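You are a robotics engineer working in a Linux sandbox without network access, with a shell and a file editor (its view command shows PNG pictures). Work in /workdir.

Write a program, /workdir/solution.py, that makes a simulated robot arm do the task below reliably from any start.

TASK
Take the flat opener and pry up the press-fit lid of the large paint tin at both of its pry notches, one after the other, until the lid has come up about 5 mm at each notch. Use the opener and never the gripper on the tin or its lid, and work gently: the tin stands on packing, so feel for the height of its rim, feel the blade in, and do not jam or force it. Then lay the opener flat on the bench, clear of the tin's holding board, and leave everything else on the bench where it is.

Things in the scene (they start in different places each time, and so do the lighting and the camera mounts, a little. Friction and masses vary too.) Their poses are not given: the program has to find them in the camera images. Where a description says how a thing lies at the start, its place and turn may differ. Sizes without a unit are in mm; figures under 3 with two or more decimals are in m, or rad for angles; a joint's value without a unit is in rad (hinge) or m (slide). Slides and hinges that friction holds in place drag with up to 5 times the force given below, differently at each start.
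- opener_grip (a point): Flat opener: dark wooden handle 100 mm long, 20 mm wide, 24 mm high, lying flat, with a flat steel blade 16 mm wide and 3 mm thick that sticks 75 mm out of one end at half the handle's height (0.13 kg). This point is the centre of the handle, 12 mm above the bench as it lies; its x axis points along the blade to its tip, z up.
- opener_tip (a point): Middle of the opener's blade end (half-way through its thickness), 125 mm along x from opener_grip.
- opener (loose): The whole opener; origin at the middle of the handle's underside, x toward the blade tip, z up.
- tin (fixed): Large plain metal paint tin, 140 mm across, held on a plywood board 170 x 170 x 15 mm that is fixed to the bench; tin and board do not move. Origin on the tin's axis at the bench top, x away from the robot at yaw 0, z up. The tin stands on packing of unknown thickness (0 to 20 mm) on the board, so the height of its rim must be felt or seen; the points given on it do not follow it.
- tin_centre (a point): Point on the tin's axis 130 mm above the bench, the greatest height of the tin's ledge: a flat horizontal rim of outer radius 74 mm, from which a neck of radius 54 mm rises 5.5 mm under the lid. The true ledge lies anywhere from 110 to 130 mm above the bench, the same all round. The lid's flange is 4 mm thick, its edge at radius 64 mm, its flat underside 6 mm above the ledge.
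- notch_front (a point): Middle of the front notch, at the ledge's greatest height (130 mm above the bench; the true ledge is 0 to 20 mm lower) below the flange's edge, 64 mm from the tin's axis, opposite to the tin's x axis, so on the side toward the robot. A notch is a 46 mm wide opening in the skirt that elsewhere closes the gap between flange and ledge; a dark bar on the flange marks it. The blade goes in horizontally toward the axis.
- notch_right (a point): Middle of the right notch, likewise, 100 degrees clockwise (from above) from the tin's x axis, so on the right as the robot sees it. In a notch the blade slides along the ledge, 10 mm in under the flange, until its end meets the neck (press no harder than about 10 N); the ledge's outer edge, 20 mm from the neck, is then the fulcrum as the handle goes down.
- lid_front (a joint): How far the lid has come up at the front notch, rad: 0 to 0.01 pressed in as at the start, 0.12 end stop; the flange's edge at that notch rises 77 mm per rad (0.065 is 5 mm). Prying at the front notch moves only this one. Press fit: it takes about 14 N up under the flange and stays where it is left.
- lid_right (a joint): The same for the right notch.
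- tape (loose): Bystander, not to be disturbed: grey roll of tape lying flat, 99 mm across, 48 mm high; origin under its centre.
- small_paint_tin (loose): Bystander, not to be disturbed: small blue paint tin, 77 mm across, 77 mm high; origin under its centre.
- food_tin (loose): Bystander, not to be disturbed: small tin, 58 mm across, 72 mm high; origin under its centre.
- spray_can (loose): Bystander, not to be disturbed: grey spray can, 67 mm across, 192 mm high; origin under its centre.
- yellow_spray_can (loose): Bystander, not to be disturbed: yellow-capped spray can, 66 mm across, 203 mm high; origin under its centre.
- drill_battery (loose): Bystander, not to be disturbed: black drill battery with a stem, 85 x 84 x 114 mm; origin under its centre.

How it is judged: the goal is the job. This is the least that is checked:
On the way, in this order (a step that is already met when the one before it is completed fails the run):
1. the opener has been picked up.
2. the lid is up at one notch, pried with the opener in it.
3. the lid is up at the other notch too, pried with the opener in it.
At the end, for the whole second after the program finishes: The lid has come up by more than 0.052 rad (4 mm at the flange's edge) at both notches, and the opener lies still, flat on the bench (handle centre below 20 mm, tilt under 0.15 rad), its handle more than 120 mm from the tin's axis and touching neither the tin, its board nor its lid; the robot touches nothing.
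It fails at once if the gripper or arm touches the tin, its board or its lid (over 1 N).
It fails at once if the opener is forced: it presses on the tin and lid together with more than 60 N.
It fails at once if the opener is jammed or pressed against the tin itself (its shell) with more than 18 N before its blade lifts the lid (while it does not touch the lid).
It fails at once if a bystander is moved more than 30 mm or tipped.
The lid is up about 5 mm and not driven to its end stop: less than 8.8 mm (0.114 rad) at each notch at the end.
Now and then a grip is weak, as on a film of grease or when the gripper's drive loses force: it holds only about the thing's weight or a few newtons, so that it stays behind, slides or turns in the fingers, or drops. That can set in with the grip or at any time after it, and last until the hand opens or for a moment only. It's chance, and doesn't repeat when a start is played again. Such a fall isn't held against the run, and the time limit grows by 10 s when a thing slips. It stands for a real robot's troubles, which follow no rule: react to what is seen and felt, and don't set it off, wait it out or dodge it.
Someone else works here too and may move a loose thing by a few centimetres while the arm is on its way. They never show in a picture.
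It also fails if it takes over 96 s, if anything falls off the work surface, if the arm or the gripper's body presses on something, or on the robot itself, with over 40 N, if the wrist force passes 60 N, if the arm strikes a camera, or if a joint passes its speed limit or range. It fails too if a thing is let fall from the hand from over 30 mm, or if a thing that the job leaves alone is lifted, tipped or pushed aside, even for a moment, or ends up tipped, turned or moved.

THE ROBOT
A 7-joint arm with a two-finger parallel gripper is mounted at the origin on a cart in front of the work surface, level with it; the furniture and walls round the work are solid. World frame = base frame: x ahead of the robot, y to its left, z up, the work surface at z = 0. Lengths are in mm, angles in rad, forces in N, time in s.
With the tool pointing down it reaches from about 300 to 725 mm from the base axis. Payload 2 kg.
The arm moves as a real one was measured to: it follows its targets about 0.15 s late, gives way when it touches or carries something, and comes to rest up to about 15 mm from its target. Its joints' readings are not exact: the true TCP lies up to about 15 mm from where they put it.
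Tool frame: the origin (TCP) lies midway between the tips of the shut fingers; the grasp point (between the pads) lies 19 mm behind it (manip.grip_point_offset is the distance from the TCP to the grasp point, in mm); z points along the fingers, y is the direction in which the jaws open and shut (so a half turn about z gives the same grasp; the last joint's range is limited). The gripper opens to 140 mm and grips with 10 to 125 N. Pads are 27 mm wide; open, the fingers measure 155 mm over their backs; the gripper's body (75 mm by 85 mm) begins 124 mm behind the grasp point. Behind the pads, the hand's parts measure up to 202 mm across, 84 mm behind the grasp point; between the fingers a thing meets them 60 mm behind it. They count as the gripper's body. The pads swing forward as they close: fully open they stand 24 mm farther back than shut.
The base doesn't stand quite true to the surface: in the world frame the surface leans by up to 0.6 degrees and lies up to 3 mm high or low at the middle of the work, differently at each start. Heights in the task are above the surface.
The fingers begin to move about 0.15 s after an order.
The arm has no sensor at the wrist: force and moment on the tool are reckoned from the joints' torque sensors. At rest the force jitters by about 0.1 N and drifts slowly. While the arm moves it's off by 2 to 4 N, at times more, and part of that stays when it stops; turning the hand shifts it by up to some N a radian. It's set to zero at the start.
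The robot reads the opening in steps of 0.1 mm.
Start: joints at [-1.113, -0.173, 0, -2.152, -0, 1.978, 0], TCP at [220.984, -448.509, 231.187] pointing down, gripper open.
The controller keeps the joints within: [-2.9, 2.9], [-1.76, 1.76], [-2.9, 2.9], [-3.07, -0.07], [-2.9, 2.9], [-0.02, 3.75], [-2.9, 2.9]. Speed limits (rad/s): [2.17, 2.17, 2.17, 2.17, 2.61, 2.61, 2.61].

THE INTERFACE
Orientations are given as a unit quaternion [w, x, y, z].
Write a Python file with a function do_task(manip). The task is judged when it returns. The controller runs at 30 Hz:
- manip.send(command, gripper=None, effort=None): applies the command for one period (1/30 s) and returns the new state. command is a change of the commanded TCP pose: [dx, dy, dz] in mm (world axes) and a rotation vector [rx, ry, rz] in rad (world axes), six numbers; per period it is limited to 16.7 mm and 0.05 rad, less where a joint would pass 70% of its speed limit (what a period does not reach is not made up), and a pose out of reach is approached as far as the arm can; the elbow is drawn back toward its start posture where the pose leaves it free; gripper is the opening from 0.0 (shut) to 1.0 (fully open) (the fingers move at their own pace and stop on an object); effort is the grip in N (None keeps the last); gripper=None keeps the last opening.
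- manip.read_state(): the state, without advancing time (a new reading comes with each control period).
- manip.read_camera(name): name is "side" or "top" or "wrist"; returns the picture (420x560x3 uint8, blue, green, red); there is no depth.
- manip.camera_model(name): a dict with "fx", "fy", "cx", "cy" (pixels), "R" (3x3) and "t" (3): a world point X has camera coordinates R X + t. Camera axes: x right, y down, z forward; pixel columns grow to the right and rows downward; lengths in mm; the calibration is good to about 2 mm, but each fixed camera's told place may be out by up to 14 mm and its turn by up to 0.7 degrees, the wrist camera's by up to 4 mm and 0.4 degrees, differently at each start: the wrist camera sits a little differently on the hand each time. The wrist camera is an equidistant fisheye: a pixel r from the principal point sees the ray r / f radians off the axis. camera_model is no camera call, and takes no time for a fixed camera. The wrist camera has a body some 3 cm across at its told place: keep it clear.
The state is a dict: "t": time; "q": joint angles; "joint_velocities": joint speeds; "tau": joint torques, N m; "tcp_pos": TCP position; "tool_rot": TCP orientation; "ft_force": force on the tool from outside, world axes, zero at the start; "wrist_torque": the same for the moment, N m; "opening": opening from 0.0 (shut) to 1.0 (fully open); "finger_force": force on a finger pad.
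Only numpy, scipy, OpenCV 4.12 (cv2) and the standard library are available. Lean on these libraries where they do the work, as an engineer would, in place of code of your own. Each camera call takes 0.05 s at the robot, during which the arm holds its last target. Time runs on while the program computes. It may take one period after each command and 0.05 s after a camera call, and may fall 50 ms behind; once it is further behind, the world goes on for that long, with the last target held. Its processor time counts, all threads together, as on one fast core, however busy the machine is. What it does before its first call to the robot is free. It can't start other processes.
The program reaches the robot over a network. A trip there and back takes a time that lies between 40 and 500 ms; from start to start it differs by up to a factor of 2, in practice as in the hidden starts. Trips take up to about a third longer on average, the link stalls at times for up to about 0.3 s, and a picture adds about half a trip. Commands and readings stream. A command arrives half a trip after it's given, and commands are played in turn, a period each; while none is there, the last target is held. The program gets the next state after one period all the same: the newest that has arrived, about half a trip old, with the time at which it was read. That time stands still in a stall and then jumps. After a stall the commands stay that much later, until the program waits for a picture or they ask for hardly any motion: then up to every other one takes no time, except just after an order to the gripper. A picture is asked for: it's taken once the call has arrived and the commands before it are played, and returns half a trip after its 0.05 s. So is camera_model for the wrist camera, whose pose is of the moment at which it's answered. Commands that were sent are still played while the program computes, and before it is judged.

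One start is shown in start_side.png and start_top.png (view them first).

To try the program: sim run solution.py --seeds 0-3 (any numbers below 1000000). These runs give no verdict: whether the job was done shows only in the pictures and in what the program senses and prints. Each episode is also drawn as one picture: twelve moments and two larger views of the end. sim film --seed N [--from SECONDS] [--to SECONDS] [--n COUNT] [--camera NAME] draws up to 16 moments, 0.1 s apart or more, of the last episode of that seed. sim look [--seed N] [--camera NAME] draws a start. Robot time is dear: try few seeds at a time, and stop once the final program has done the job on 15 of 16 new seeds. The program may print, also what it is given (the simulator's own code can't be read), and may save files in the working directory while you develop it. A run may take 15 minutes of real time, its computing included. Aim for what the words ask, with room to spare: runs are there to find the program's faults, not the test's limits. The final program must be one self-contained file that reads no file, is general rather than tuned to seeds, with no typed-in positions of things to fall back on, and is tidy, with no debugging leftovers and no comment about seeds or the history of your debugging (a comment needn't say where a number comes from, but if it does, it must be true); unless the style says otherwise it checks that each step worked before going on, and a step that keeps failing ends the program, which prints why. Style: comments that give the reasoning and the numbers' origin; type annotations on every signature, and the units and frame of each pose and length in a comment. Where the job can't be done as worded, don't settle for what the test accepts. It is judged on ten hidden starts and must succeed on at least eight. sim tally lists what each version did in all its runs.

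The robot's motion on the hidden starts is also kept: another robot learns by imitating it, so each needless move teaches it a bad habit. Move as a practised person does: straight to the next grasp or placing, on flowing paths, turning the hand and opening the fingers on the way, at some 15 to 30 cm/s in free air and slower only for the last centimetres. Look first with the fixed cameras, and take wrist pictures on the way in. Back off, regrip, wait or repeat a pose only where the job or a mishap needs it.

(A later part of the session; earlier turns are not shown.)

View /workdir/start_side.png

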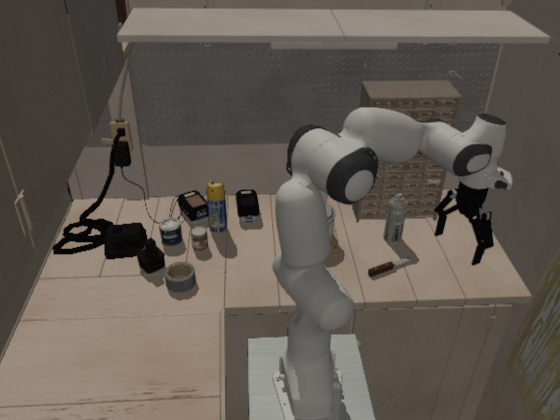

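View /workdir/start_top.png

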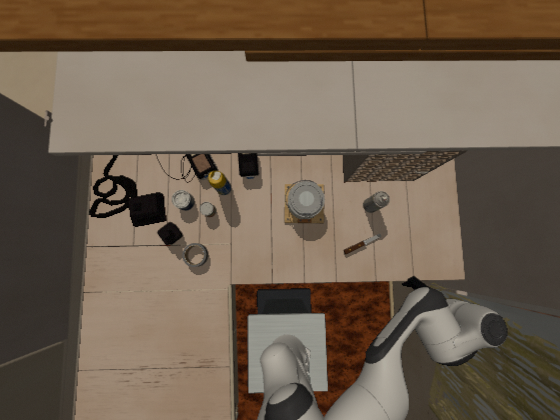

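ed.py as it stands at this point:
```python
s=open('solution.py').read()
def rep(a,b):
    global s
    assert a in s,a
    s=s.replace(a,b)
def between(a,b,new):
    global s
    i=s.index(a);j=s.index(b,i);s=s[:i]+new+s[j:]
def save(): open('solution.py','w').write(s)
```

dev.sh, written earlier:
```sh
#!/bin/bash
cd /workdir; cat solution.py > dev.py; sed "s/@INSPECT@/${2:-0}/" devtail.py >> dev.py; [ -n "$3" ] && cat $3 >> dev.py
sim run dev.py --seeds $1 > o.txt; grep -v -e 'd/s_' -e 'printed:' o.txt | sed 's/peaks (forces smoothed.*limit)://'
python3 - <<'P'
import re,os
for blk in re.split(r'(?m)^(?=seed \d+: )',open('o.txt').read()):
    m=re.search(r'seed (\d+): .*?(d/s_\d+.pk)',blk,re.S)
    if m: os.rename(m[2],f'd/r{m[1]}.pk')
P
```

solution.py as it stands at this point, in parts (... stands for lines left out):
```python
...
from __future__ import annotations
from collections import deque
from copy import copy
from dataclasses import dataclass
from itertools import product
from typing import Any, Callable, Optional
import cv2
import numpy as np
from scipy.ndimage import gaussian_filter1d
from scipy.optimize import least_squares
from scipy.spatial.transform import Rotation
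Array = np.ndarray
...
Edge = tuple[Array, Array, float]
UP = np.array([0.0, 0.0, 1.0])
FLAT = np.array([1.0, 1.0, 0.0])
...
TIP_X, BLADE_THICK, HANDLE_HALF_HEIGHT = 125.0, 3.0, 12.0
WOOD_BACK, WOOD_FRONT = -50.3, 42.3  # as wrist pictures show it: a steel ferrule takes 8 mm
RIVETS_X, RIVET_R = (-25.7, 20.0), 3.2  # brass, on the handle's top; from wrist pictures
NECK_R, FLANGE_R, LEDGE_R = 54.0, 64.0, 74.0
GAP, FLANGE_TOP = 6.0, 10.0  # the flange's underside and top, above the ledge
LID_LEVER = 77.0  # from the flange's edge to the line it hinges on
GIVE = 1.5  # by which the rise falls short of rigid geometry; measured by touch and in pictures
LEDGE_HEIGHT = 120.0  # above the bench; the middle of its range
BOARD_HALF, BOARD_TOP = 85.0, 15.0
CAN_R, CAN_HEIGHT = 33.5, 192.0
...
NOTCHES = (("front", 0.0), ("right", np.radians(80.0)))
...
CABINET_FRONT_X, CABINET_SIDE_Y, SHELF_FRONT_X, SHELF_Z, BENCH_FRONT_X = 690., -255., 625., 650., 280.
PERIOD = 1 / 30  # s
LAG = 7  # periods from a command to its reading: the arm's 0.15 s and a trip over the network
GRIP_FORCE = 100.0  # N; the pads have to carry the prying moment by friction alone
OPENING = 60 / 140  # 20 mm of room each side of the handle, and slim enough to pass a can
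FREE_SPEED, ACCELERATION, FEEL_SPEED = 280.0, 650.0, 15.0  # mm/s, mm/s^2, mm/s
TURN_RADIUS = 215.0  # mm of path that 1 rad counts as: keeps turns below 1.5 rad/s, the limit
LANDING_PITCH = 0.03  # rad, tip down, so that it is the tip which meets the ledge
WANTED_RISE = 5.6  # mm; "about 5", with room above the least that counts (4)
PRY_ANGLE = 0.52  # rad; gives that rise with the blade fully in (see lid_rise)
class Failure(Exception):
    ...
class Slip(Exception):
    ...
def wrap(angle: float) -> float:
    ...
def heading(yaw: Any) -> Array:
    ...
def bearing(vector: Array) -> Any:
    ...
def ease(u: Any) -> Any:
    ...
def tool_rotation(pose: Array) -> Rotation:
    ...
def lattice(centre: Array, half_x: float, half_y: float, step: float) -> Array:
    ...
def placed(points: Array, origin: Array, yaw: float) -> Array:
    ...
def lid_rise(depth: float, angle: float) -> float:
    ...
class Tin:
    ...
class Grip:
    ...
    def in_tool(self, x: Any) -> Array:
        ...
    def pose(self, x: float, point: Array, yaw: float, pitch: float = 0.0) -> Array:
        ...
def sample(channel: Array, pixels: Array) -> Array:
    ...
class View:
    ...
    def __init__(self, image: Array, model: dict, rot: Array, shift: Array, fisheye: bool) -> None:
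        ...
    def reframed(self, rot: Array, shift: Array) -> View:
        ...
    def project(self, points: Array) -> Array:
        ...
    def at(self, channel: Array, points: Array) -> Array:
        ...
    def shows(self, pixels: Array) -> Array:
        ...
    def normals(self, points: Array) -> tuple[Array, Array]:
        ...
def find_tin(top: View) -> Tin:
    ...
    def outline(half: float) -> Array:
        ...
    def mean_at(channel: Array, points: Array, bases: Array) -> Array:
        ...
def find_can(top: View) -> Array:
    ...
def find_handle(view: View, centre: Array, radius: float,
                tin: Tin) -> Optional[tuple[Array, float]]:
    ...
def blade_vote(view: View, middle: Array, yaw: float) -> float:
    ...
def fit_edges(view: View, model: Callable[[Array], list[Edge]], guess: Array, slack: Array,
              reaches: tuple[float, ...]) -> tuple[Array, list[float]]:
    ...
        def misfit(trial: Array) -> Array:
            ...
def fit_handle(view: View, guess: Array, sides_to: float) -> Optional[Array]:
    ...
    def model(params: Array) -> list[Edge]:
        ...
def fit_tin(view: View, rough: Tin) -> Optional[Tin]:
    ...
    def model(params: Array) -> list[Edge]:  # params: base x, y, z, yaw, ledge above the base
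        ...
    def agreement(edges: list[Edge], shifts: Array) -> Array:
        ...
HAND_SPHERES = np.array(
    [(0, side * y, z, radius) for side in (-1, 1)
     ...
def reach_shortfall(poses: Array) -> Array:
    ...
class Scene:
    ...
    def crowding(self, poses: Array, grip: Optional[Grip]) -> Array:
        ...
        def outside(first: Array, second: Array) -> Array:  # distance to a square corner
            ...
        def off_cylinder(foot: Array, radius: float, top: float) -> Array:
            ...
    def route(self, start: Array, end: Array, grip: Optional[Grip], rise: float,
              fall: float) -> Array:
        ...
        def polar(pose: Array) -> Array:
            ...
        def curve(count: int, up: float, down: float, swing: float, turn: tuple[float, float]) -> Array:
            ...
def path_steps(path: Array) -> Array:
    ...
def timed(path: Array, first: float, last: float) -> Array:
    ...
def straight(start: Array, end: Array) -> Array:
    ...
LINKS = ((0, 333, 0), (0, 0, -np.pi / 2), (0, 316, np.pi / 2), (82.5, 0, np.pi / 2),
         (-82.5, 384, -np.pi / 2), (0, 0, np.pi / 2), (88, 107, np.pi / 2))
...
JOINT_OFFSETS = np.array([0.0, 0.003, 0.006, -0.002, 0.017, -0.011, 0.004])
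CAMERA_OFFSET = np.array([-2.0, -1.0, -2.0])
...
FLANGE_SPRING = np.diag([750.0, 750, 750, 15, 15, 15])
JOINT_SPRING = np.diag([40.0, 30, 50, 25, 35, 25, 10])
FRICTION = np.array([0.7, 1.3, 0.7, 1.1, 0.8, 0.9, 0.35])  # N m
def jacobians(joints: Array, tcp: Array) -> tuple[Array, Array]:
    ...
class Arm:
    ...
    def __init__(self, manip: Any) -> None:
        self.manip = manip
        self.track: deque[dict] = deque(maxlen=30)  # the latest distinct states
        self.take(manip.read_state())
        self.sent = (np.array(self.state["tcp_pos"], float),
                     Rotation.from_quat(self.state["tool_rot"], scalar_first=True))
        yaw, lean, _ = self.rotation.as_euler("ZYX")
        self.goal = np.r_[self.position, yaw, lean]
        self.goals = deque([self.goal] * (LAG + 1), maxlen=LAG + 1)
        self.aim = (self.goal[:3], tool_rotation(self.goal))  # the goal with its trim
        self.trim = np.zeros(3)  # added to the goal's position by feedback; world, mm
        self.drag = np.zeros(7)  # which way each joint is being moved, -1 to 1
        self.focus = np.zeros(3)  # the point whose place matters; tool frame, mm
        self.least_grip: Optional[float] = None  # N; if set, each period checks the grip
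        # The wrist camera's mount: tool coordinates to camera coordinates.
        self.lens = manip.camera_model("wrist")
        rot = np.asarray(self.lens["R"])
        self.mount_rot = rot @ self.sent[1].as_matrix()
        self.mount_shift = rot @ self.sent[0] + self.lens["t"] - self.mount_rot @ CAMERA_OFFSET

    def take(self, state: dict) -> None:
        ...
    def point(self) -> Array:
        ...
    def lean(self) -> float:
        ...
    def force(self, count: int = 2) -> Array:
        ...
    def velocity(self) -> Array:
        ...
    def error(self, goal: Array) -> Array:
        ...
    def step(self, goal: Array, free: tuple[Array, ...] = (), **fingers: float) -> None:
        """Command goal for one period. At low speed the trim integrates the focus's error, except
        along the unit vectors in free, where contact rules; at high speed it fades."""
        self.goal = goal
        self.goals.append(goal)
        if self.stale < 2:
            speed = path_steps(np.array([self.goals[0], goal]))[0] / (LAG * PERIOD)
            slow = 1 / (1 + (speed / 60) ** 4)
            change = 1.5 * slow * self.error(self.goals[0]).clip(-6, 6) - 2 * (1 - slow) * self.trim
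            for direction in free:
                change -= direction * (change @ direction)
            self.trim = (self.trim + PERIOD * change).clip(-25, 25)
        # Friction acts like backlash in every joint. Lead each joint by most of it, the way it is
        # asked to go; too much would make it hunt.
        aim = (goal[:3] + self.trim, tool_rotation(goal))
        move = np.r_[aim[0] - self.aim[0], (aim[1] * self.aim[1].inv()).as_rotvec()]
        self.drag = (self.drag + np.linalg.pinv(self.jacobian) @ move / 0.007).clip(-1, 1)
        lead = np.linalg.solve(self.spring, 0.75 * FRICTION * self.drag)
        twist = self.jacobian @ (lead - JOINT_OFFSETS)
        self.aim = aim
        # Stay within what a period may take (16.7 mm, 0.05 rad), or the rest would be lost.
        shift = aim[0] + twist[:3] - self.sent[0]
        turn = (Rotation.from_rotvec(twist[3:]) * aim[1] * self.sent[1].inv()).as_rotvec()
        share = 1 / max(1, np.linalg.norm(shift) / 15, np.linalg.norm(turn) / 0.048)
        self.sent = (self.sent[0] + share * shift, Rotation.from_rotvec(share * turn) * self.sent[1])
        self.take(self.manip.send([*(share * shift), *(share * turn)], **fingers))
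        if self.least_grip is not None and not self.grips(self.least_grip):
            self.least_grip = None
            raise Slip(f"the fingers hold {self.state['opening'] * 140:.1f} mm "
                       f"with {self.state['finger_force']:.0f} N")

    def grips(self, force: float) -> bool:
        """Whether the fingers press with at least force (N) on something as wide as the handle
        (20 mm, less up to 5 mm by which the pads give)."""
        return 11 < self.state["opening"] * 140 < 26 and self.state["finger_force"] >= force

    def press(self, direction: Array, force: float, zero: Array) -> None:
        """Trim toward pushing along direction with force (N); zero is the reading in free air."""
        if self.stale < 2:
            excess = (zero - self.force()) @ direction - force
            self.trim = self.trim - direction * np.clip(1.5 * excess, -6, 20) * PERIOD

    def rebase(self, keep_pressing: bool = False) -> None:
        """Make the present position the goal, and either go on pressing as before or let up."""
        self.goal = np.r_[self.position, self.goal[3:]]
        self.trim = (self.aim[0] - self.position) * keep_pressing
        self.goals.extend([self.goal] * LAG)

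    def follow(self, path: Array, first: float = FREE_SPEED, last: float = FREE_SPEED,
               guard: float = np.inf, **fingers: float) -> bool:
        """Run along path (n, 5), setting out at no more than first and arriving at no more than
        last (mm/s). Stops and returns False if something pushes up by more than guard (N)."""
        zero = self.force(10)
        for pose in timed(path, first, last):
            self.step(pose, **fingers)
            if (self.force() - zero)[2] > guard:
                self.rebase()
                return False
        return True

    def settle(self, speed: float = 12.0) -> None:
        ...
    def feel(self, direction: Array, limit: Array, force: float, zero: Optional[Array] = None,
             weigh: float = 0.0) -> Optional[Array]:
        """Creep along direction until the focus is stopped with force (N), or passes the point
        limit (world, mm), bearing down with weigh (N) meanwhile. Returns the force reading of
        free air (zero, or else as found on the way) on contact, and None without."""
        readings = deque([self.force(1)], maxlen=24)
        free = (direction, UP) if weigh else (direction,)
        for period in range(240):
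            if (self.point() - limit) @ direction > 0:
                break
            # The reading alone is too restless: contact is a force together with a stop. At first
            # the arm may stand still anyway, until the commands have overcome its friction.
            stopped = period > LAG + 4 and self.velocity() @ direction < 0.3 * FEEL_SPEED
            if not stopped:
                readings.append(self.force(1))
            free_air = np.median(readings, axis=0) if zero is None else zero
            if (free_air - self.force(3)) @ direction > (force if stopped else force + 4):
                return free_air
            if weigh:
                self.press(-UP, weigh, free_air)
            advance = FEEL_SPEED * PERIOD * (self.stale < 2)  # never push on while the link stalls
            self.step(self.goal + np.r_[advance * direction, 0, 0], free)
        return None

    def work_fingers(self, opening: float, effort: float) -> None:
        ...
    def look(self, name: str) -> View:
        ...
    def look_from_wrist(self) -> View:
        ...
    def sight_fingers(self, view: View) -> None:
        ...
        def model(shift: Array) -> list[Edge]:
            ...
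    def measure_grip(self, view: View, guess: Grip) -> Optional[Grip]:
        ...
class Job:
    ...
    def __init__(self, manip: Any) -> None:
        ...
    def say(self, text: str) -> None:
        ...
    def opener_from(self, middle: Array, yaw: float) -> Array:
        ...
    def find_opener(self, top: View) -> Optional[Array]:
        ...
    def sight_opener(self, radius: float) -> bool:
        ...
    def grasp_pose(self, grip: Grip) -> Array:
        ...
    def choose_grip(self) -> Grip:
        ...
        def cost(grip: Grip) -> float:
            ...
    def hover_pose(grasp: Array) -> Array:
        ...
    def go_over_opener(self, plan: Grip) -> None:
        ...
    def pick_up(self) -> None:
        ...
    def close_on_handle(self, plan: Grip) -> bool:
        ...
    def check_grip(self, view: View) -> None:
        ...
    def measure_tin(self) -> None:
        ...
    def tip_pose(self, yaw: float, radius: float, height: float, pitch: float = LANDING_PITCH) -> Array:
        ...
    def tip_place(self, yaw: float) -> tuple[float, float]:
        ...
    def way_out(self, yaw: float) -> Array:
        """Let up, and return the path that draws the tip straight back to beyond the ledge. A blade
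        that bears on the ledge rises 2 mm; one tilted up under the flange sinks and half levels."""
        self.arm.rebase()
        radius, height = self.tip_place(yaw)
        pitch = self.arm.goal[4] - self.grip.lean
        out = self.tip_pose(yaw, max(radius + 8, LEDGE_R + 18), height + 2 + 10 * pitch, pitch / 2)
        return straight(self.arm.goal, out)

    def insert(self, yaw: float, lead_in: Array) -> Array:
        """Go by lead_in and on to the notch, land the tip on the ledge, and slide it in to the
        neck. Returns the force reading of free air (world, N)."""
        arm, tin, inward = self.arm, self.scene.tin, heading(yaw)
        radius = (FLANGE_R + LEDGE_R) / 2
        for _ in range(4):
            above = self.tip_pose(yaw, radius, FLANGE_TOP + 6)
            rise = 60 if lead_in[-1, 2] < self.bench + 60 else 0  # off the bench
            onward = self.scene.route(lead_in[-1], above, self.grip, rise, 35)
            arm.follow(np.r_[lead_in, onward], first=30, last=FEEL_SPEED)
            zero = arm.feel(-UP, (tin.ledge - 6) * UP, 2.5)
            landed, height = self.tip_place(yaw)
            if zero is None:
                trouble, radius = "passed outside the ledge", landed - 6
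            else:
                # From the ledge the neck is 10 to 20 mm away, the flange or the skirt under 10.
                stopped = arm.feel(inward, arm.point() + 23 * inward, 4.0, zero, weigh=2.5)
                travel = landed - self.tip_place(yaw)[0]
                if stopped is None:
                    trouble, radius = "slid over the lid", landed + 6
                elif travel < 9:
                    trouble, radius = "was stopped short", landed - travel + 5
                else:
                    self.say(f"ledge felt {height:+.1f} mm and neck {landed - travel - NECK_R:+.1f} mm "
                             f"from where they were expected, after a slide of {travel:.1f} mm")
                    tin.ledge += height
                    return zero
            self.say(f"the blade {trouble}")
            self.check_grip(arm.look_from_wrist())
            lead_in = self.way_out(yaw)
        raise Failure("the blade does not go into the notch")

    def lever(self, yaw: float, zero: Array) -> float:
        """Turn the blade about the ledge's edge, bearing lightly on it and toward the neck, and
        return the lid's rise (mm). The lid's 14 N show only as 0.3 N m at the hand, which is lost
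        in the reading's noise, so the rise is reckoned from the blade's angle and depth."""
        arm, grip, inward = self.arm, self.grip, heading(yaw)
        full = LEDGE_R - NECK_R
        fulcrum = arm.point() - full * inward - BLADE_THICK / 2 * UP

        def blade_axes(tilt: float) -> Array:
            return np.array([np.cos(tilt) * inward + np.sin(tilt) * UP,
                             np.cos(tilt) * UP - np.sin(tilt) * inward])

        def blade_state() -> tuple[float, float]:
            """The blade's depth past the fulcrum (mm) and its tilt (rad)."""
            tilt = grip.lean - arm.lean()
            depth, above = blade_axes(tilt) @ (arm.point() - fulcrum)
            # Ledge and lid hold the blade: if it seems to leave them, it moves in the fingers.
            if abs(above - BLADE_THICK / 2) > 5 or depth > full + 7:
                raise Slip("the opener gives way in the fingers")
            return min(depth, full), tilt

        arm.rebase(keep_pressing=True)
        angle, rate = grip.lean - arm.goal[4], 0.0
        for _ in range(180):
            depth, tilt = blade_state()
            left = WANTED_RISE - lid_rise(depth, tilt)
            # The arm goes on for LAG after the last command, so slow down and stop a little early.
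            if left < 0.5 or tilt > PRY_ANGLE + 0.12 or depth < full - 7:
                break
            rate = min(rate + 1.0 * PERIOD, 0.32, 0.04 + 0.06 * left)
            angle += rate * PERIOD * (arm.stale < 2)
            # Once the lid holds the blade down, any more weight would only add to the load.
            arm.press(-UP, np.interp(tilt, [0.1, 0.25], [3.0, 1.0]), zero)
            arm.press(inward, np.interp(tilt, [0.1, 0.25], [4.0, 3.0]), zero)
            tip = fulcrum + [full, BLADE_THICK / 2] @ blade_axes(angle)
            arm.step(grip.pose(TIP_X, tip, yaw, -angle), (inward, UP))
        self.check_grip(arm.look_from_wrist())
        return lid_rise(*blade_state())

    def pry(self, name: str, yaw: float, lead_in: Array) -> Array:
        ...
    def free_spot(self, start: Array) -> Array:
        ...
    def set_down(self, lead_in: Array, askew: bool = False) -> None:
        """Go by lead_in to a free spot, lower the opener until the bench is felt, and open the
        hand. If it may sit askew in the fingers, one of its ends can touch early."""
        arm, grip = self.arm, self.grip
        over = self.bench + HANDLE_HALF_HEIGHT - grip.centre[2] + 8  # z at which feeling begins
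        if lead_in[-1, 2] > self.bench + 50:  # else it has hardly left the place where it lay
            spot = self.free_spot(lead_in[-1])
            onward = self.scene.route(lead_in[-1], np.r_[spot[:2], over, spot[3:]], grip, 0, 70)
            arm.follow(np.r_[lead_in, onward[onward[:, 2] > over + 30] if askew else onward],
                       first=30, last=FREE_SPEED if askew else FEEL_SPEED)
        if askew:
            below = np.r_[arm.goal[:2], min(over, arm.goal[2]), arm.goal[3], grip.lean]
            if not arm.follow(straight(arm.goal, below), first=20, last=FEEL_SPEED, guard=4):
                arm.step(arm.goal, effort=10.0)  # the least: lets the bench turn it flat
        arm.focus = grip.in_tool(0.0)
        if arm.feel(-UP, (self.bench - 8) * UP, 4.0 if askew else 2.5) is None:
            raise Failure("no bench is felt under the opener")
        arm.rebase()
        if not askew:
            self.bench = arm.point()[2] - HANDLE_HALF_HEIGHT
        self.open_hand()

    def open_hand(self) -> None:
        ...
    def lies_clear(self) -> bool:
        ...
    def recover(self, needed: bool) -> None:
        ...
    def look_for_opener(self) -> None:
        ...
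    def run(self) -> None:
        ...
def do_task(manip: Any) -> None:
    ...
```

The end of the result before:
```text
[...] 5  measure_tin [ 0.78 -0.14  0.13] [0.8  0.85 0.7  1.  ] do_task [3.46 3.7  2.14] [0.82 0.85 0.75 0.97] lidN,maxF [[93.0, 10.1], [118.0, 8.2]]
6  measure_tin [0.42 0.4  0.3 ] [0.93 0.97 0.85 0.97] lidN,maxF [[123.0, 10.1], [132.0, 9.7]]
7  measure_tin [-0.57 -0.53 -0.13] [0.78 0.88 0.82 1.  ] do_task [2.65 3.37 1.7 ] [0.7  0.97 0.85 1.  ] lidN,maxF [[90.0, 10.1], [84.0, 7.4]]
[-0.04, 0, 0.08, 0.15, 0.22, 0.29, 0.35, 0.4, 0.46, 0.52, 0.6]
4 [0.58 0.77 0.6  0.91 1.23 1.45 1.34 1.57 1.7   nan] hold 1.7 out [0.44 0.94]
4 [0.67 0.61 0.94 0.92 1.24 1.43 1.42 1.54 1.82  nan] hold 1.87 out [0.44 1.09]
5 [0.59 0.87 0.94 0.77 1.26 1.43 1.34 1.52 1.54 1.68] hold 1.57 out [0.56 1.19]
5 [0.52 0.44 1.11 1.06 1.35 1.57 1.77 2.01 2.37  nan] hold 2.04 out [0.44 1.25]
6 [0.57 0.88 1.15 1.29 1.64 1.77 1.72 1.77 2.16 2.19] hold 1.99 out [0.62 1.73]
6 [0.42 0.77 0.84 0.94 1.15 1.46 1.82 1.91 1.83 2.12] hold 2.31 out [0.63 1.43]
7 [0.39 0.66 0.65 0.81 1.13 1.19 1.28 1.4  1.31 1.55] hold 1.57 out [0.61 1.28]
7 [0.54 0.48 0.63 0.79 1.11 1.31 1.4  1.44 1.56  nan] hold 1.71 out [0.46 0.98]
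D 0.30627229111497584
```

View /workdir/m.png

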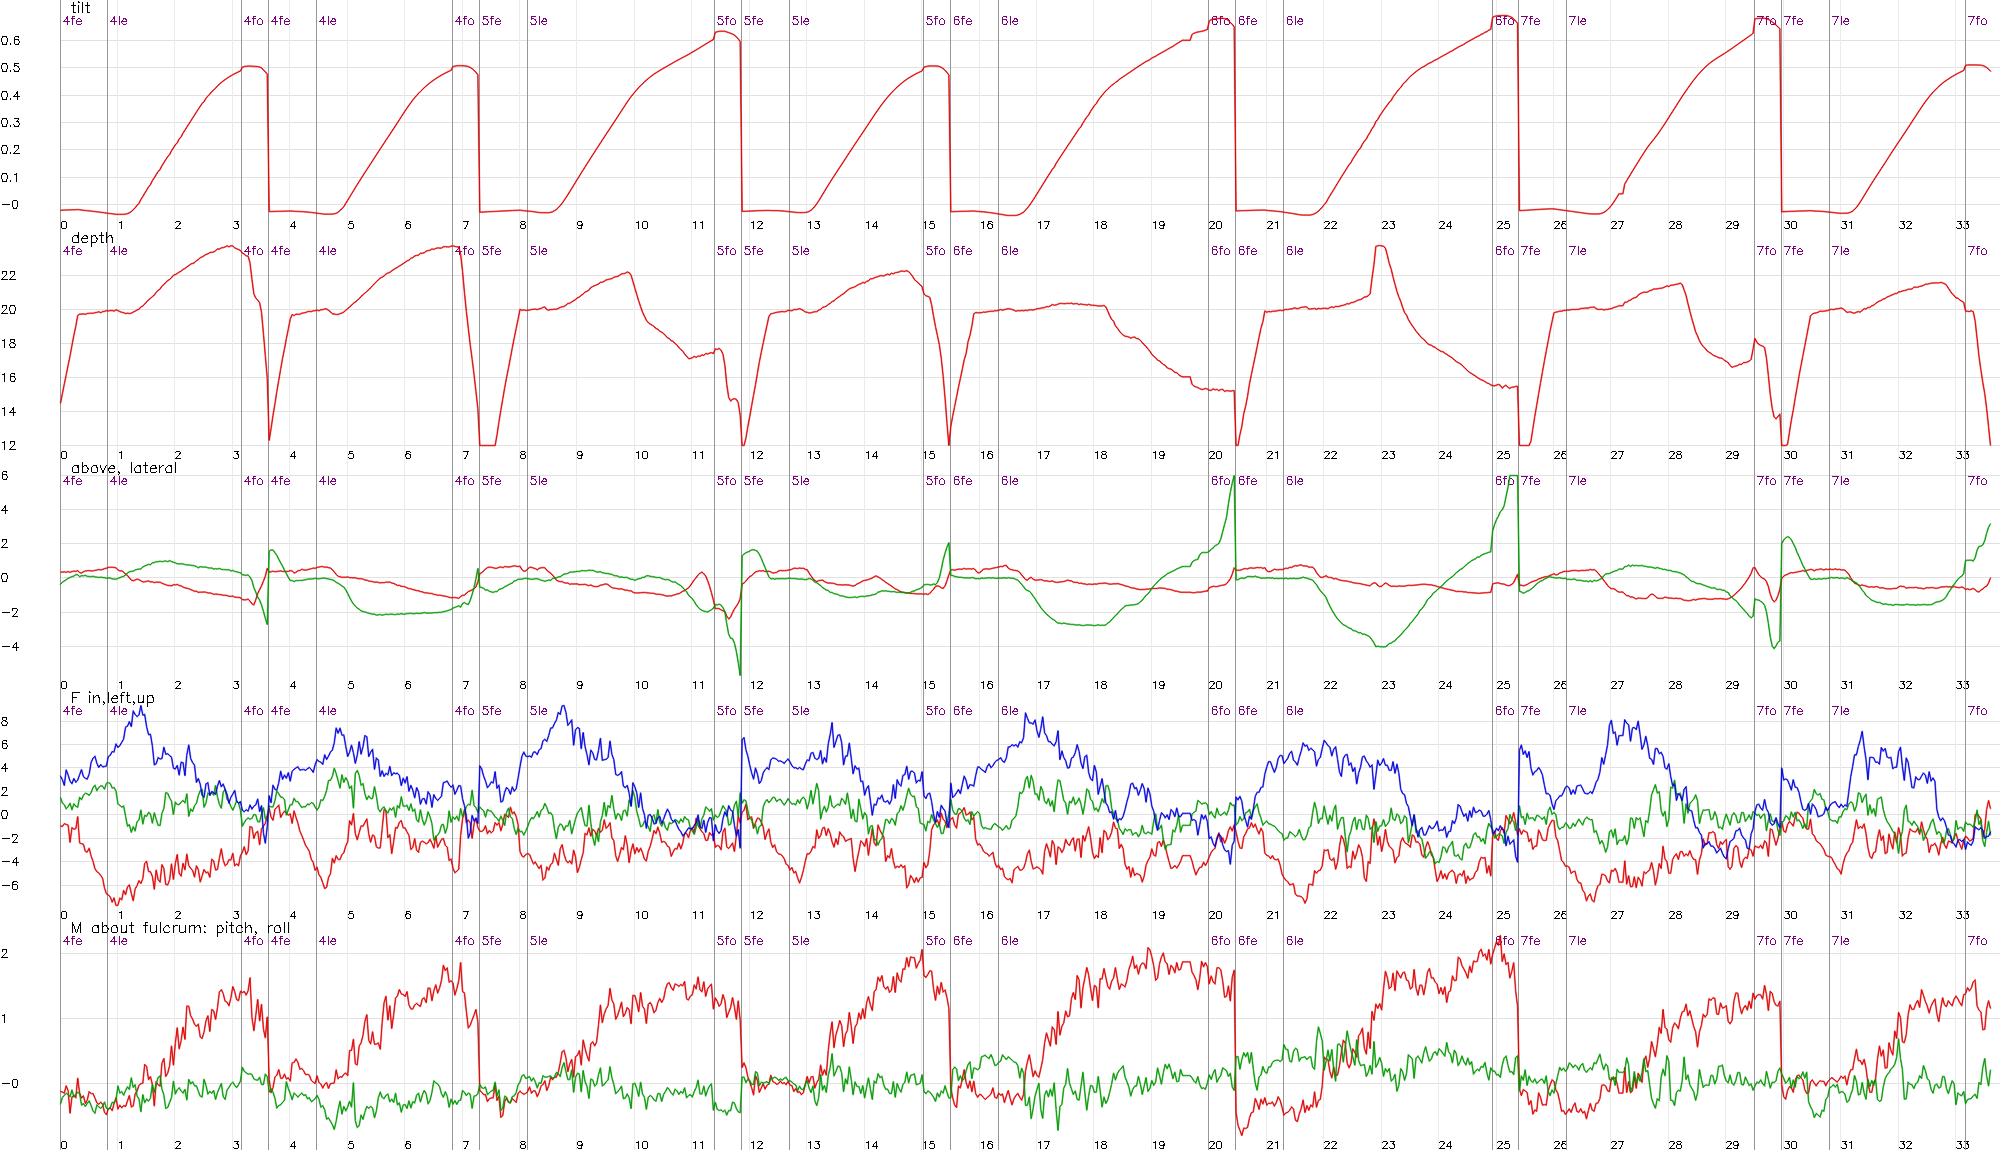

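```bash
cd /workdir; python3 - <<'E'
from ed import *
rep("""        self.drag = np.zeros(7)""","""        self.push = np.zeros(3)  # the force that the focus is to exert; world, N
        self.drag = np.zeros(7)""")
rep("""        lead = np.linalg.solve(self.spring, 0.75 * FRICTION * self.drag)
""","""        arm_of_push = self.rotation.apply(self.focus)
        pushing = self.jacobian.T @ np.r_[self.push, np.cross(arm_of_push, self.push)] / 1000
        lead = np.linalg.solve(self.spring, 0.75 * FRICTION * self.drag + pushing)
""")
between("    def press(","    def follow(",'''    def press(self, axes: Array, forces: Any, zero: Array) -> None:
        """From the next period on, push along axes (n, 3) with forces (N): by deflecting the arm's
        spring, with the trim making up what the reading lacks. zero is the reading in free air."""
        self.push = forces @ axes
        if self.stale < 2:
            lacking = forces - axes @ (zero - self.force())
            self.trim = self.trim + PERIOD * np.clip(1.5 * lacking, -20, 6) @ axes

    def rebase(self) -> None:
        """Let up: make the present position the goal, and stop pushing."""
        self.goal = np.r_[self.position, self.goal[3:]]
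        self.trim, self.push = np.zeros(3), np.zeros(3)
        self.goals.extend([self.goal] * LAG)

''')
rep("self.press(-UP, weigh, free_air)","self.press(-UP[None], np.array([weigh]), free_air)")
rep("""                # From the ledge the neck""","""                arm.rebase()
                # From the ledge the neck""")
rep("arm.rebase(keep_pressing=True)","arm.rebase()")
between("            # Once the lid holds","            tip = fulcrum +",'''            # The steeper the blade, the harder the lid squeezes it out: push along it, at first
            # against the neck, then over it. Once the lid holds it down, more weight is only load.
            forces = [np.interp(tilt, [0.2, 0.45], [4.0, 10.0]), -np.interp(tilt, [0.1, 0.25], [3.0, 1.0])]
            arm.press(blade_axes(tilt), np.array(forces), zero)
''')
save()
E
cat > touch.py <<'E'
_pry=Job.pry
def _pry2(s,name,yaw,lead):
    rise=s.lever(yaw,s.insert(yaw,lead));print('reckoned',rise);lead=s.way_out(yaw);a=s.arm;t=s.scene.tin
    p=s.grip.pose(70.,t.base*FLAT-64*heading(yaw)+(t.ledge+24)*UP,yaw,-.02)
    a.follow(np.r_[lead,s.scene.route(lead[-1],p,s.grip,60,35)],first=30,last=15);a.focus=s.grip.in_tool(70.);z=a.feel(-UP,t.ledge*UP,2.5);o=[]
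    for i in range(140):
        h=a.point()[2]-t.ledge-11.5;f=(a.force(3)-z)[2]
        if i%6==0:o.append('%.1f:%.0f'%(h,f))
        if h<0.8 or f>45:break
        a.step(a.goal-[0,0,.5,0,0],(UP,heading(yaw),heading(yaw+np.pi/2)))
    print('h:F',*o,s.arm.measure_grip(a.look_from_wrist(),s.grip) and '');a.rebase();a.follow(straight(a.goal,a.goal+[0,0,20,0,0]));raise Failure('measured')
Job.pry=_pry2
E
./dev.sh 4,5,6,7 0 touch.py; python3 v6.py 4,5,6,7
```

View /workdir/m.png

```text
seed 4: ran (20.68 s, 0.25 s of it while the program computed)
   {'wrist_N': 15.24, 'joint_speed': 0.49}
            grip [ 0.29 -0.13 -1.52]
      5.1 s  opener grasped, hand leaning 0.21 rad
      7.5 s  tin at (640, 13), yaw -0.48, ledge seen at 128.9
            grip [-0.02  0.04  0.02]
     12.6 s  ledge felt -1.7 mm and neck -0.9 mm from where they were expected, after a slide of 14.8 mm
            grip [-0.16  0.05  0.33]
    reckoned 5.302227320451877
            grip [-0.06  0.03 -0.56]
    h:F 7.3:3 7.1:5 6.8:7 6.5:10 6.2:12 4.9:13 2.8:13 0.6:13 
    Stopped: measured
seed 5: ran (23.82 s, 0.23 s of it while the program computed)
   {'wrist_N': 15.12, 'joint_speed': 0.57}
            grip [ 3.87  1.16 -0.68]
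      6.0 s  the grip is weak
            grip [4.46 1.2  0.07]
      7.2 s  opener grasped, hand leaning 0.22 rad
     10.8 s  tin at (641, 79), yaw -0.09, ledge seen at 111.3
            grip [-0.13 -0.14 -0.21]
     15.8 s  ledge felt -2.2 mm and neck +0.3 mm from where they were expected, after a slide of 14.2 mm
            grip [-0.33 -0.13  0.75]
    reckoned 5.491851498752971
            grip [-0.13 -0.14 -0.36]
    h:F 6.6:3 6.3:5 6.1:7 5.7:10 5.4:13 4.4:14 2.4:13 
    Stopped: measured
seed 6: ran (22.17 s, 0.3 s of it while the program computed)
   {'wrist_N': 16.44, 'joint_speed': 0.53}
            grip [0.7  1.3  0.28]
      5.9 s  opener grasped, hand leaning 0.29 rad
      9.0 s  tin at (545, -34), yaw 0.12, ledge seen at 129.9
            grip [-0.14 -0.11 -0.29]
     13.9 s  ledge felt -0.4 mm and neck -0.1 mm from where they were expected, after a slide of 14.4 mm
            grip [-0.16 -0.01  0.36]
    reckoned 5.362995494716524
            grip [-0.15 -0.08 -1.02]
    h:F 6.9:3 6.6:7 6.3:9 6.2:12 5.7:13 3.9:16 1.7:15 
    Stopped: measured
seed 7: ran (22.77 s, 0.45 s of it while the program computed)
   {'wrist_N': 15.41, 'joint_speed': 0.57}
            grip [-0.02 -0.9   1.95]
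      6.0 s  opener grasped, hand leaning 0.22 rad
      8.8 s  tin at (632, 180), yaw -0.08, ledge seen at 133.1
            grip [-0.06 -0.14  0.25]
     14.4 s  ledge felt -3.9 mm and neck -0.2 mm from where they were expected, after a slide of 14.5 mm
            grip [-0.23 -0.17  0.35]
    reckoned 6.058990058866507
            grip [ 0.03 -0.14 -0.31]
    h:F 7.1:3 6.8:5 6.5:7 6.2:10 5.9:13 4.7:15 2.6:16 
    Stopped: measured
seed 4 drawn, picture: /workdir/pics/film_46_4.png
seed 5 drawn, picture: /workdir/pics/film_46_5.png
seed 6 drawn, picture: /workdir/pics/film_46_6.png
seed 7 drawn, picture: /workdir/pics/film_46_7.png
4 run
D 0.27622707387487627
```

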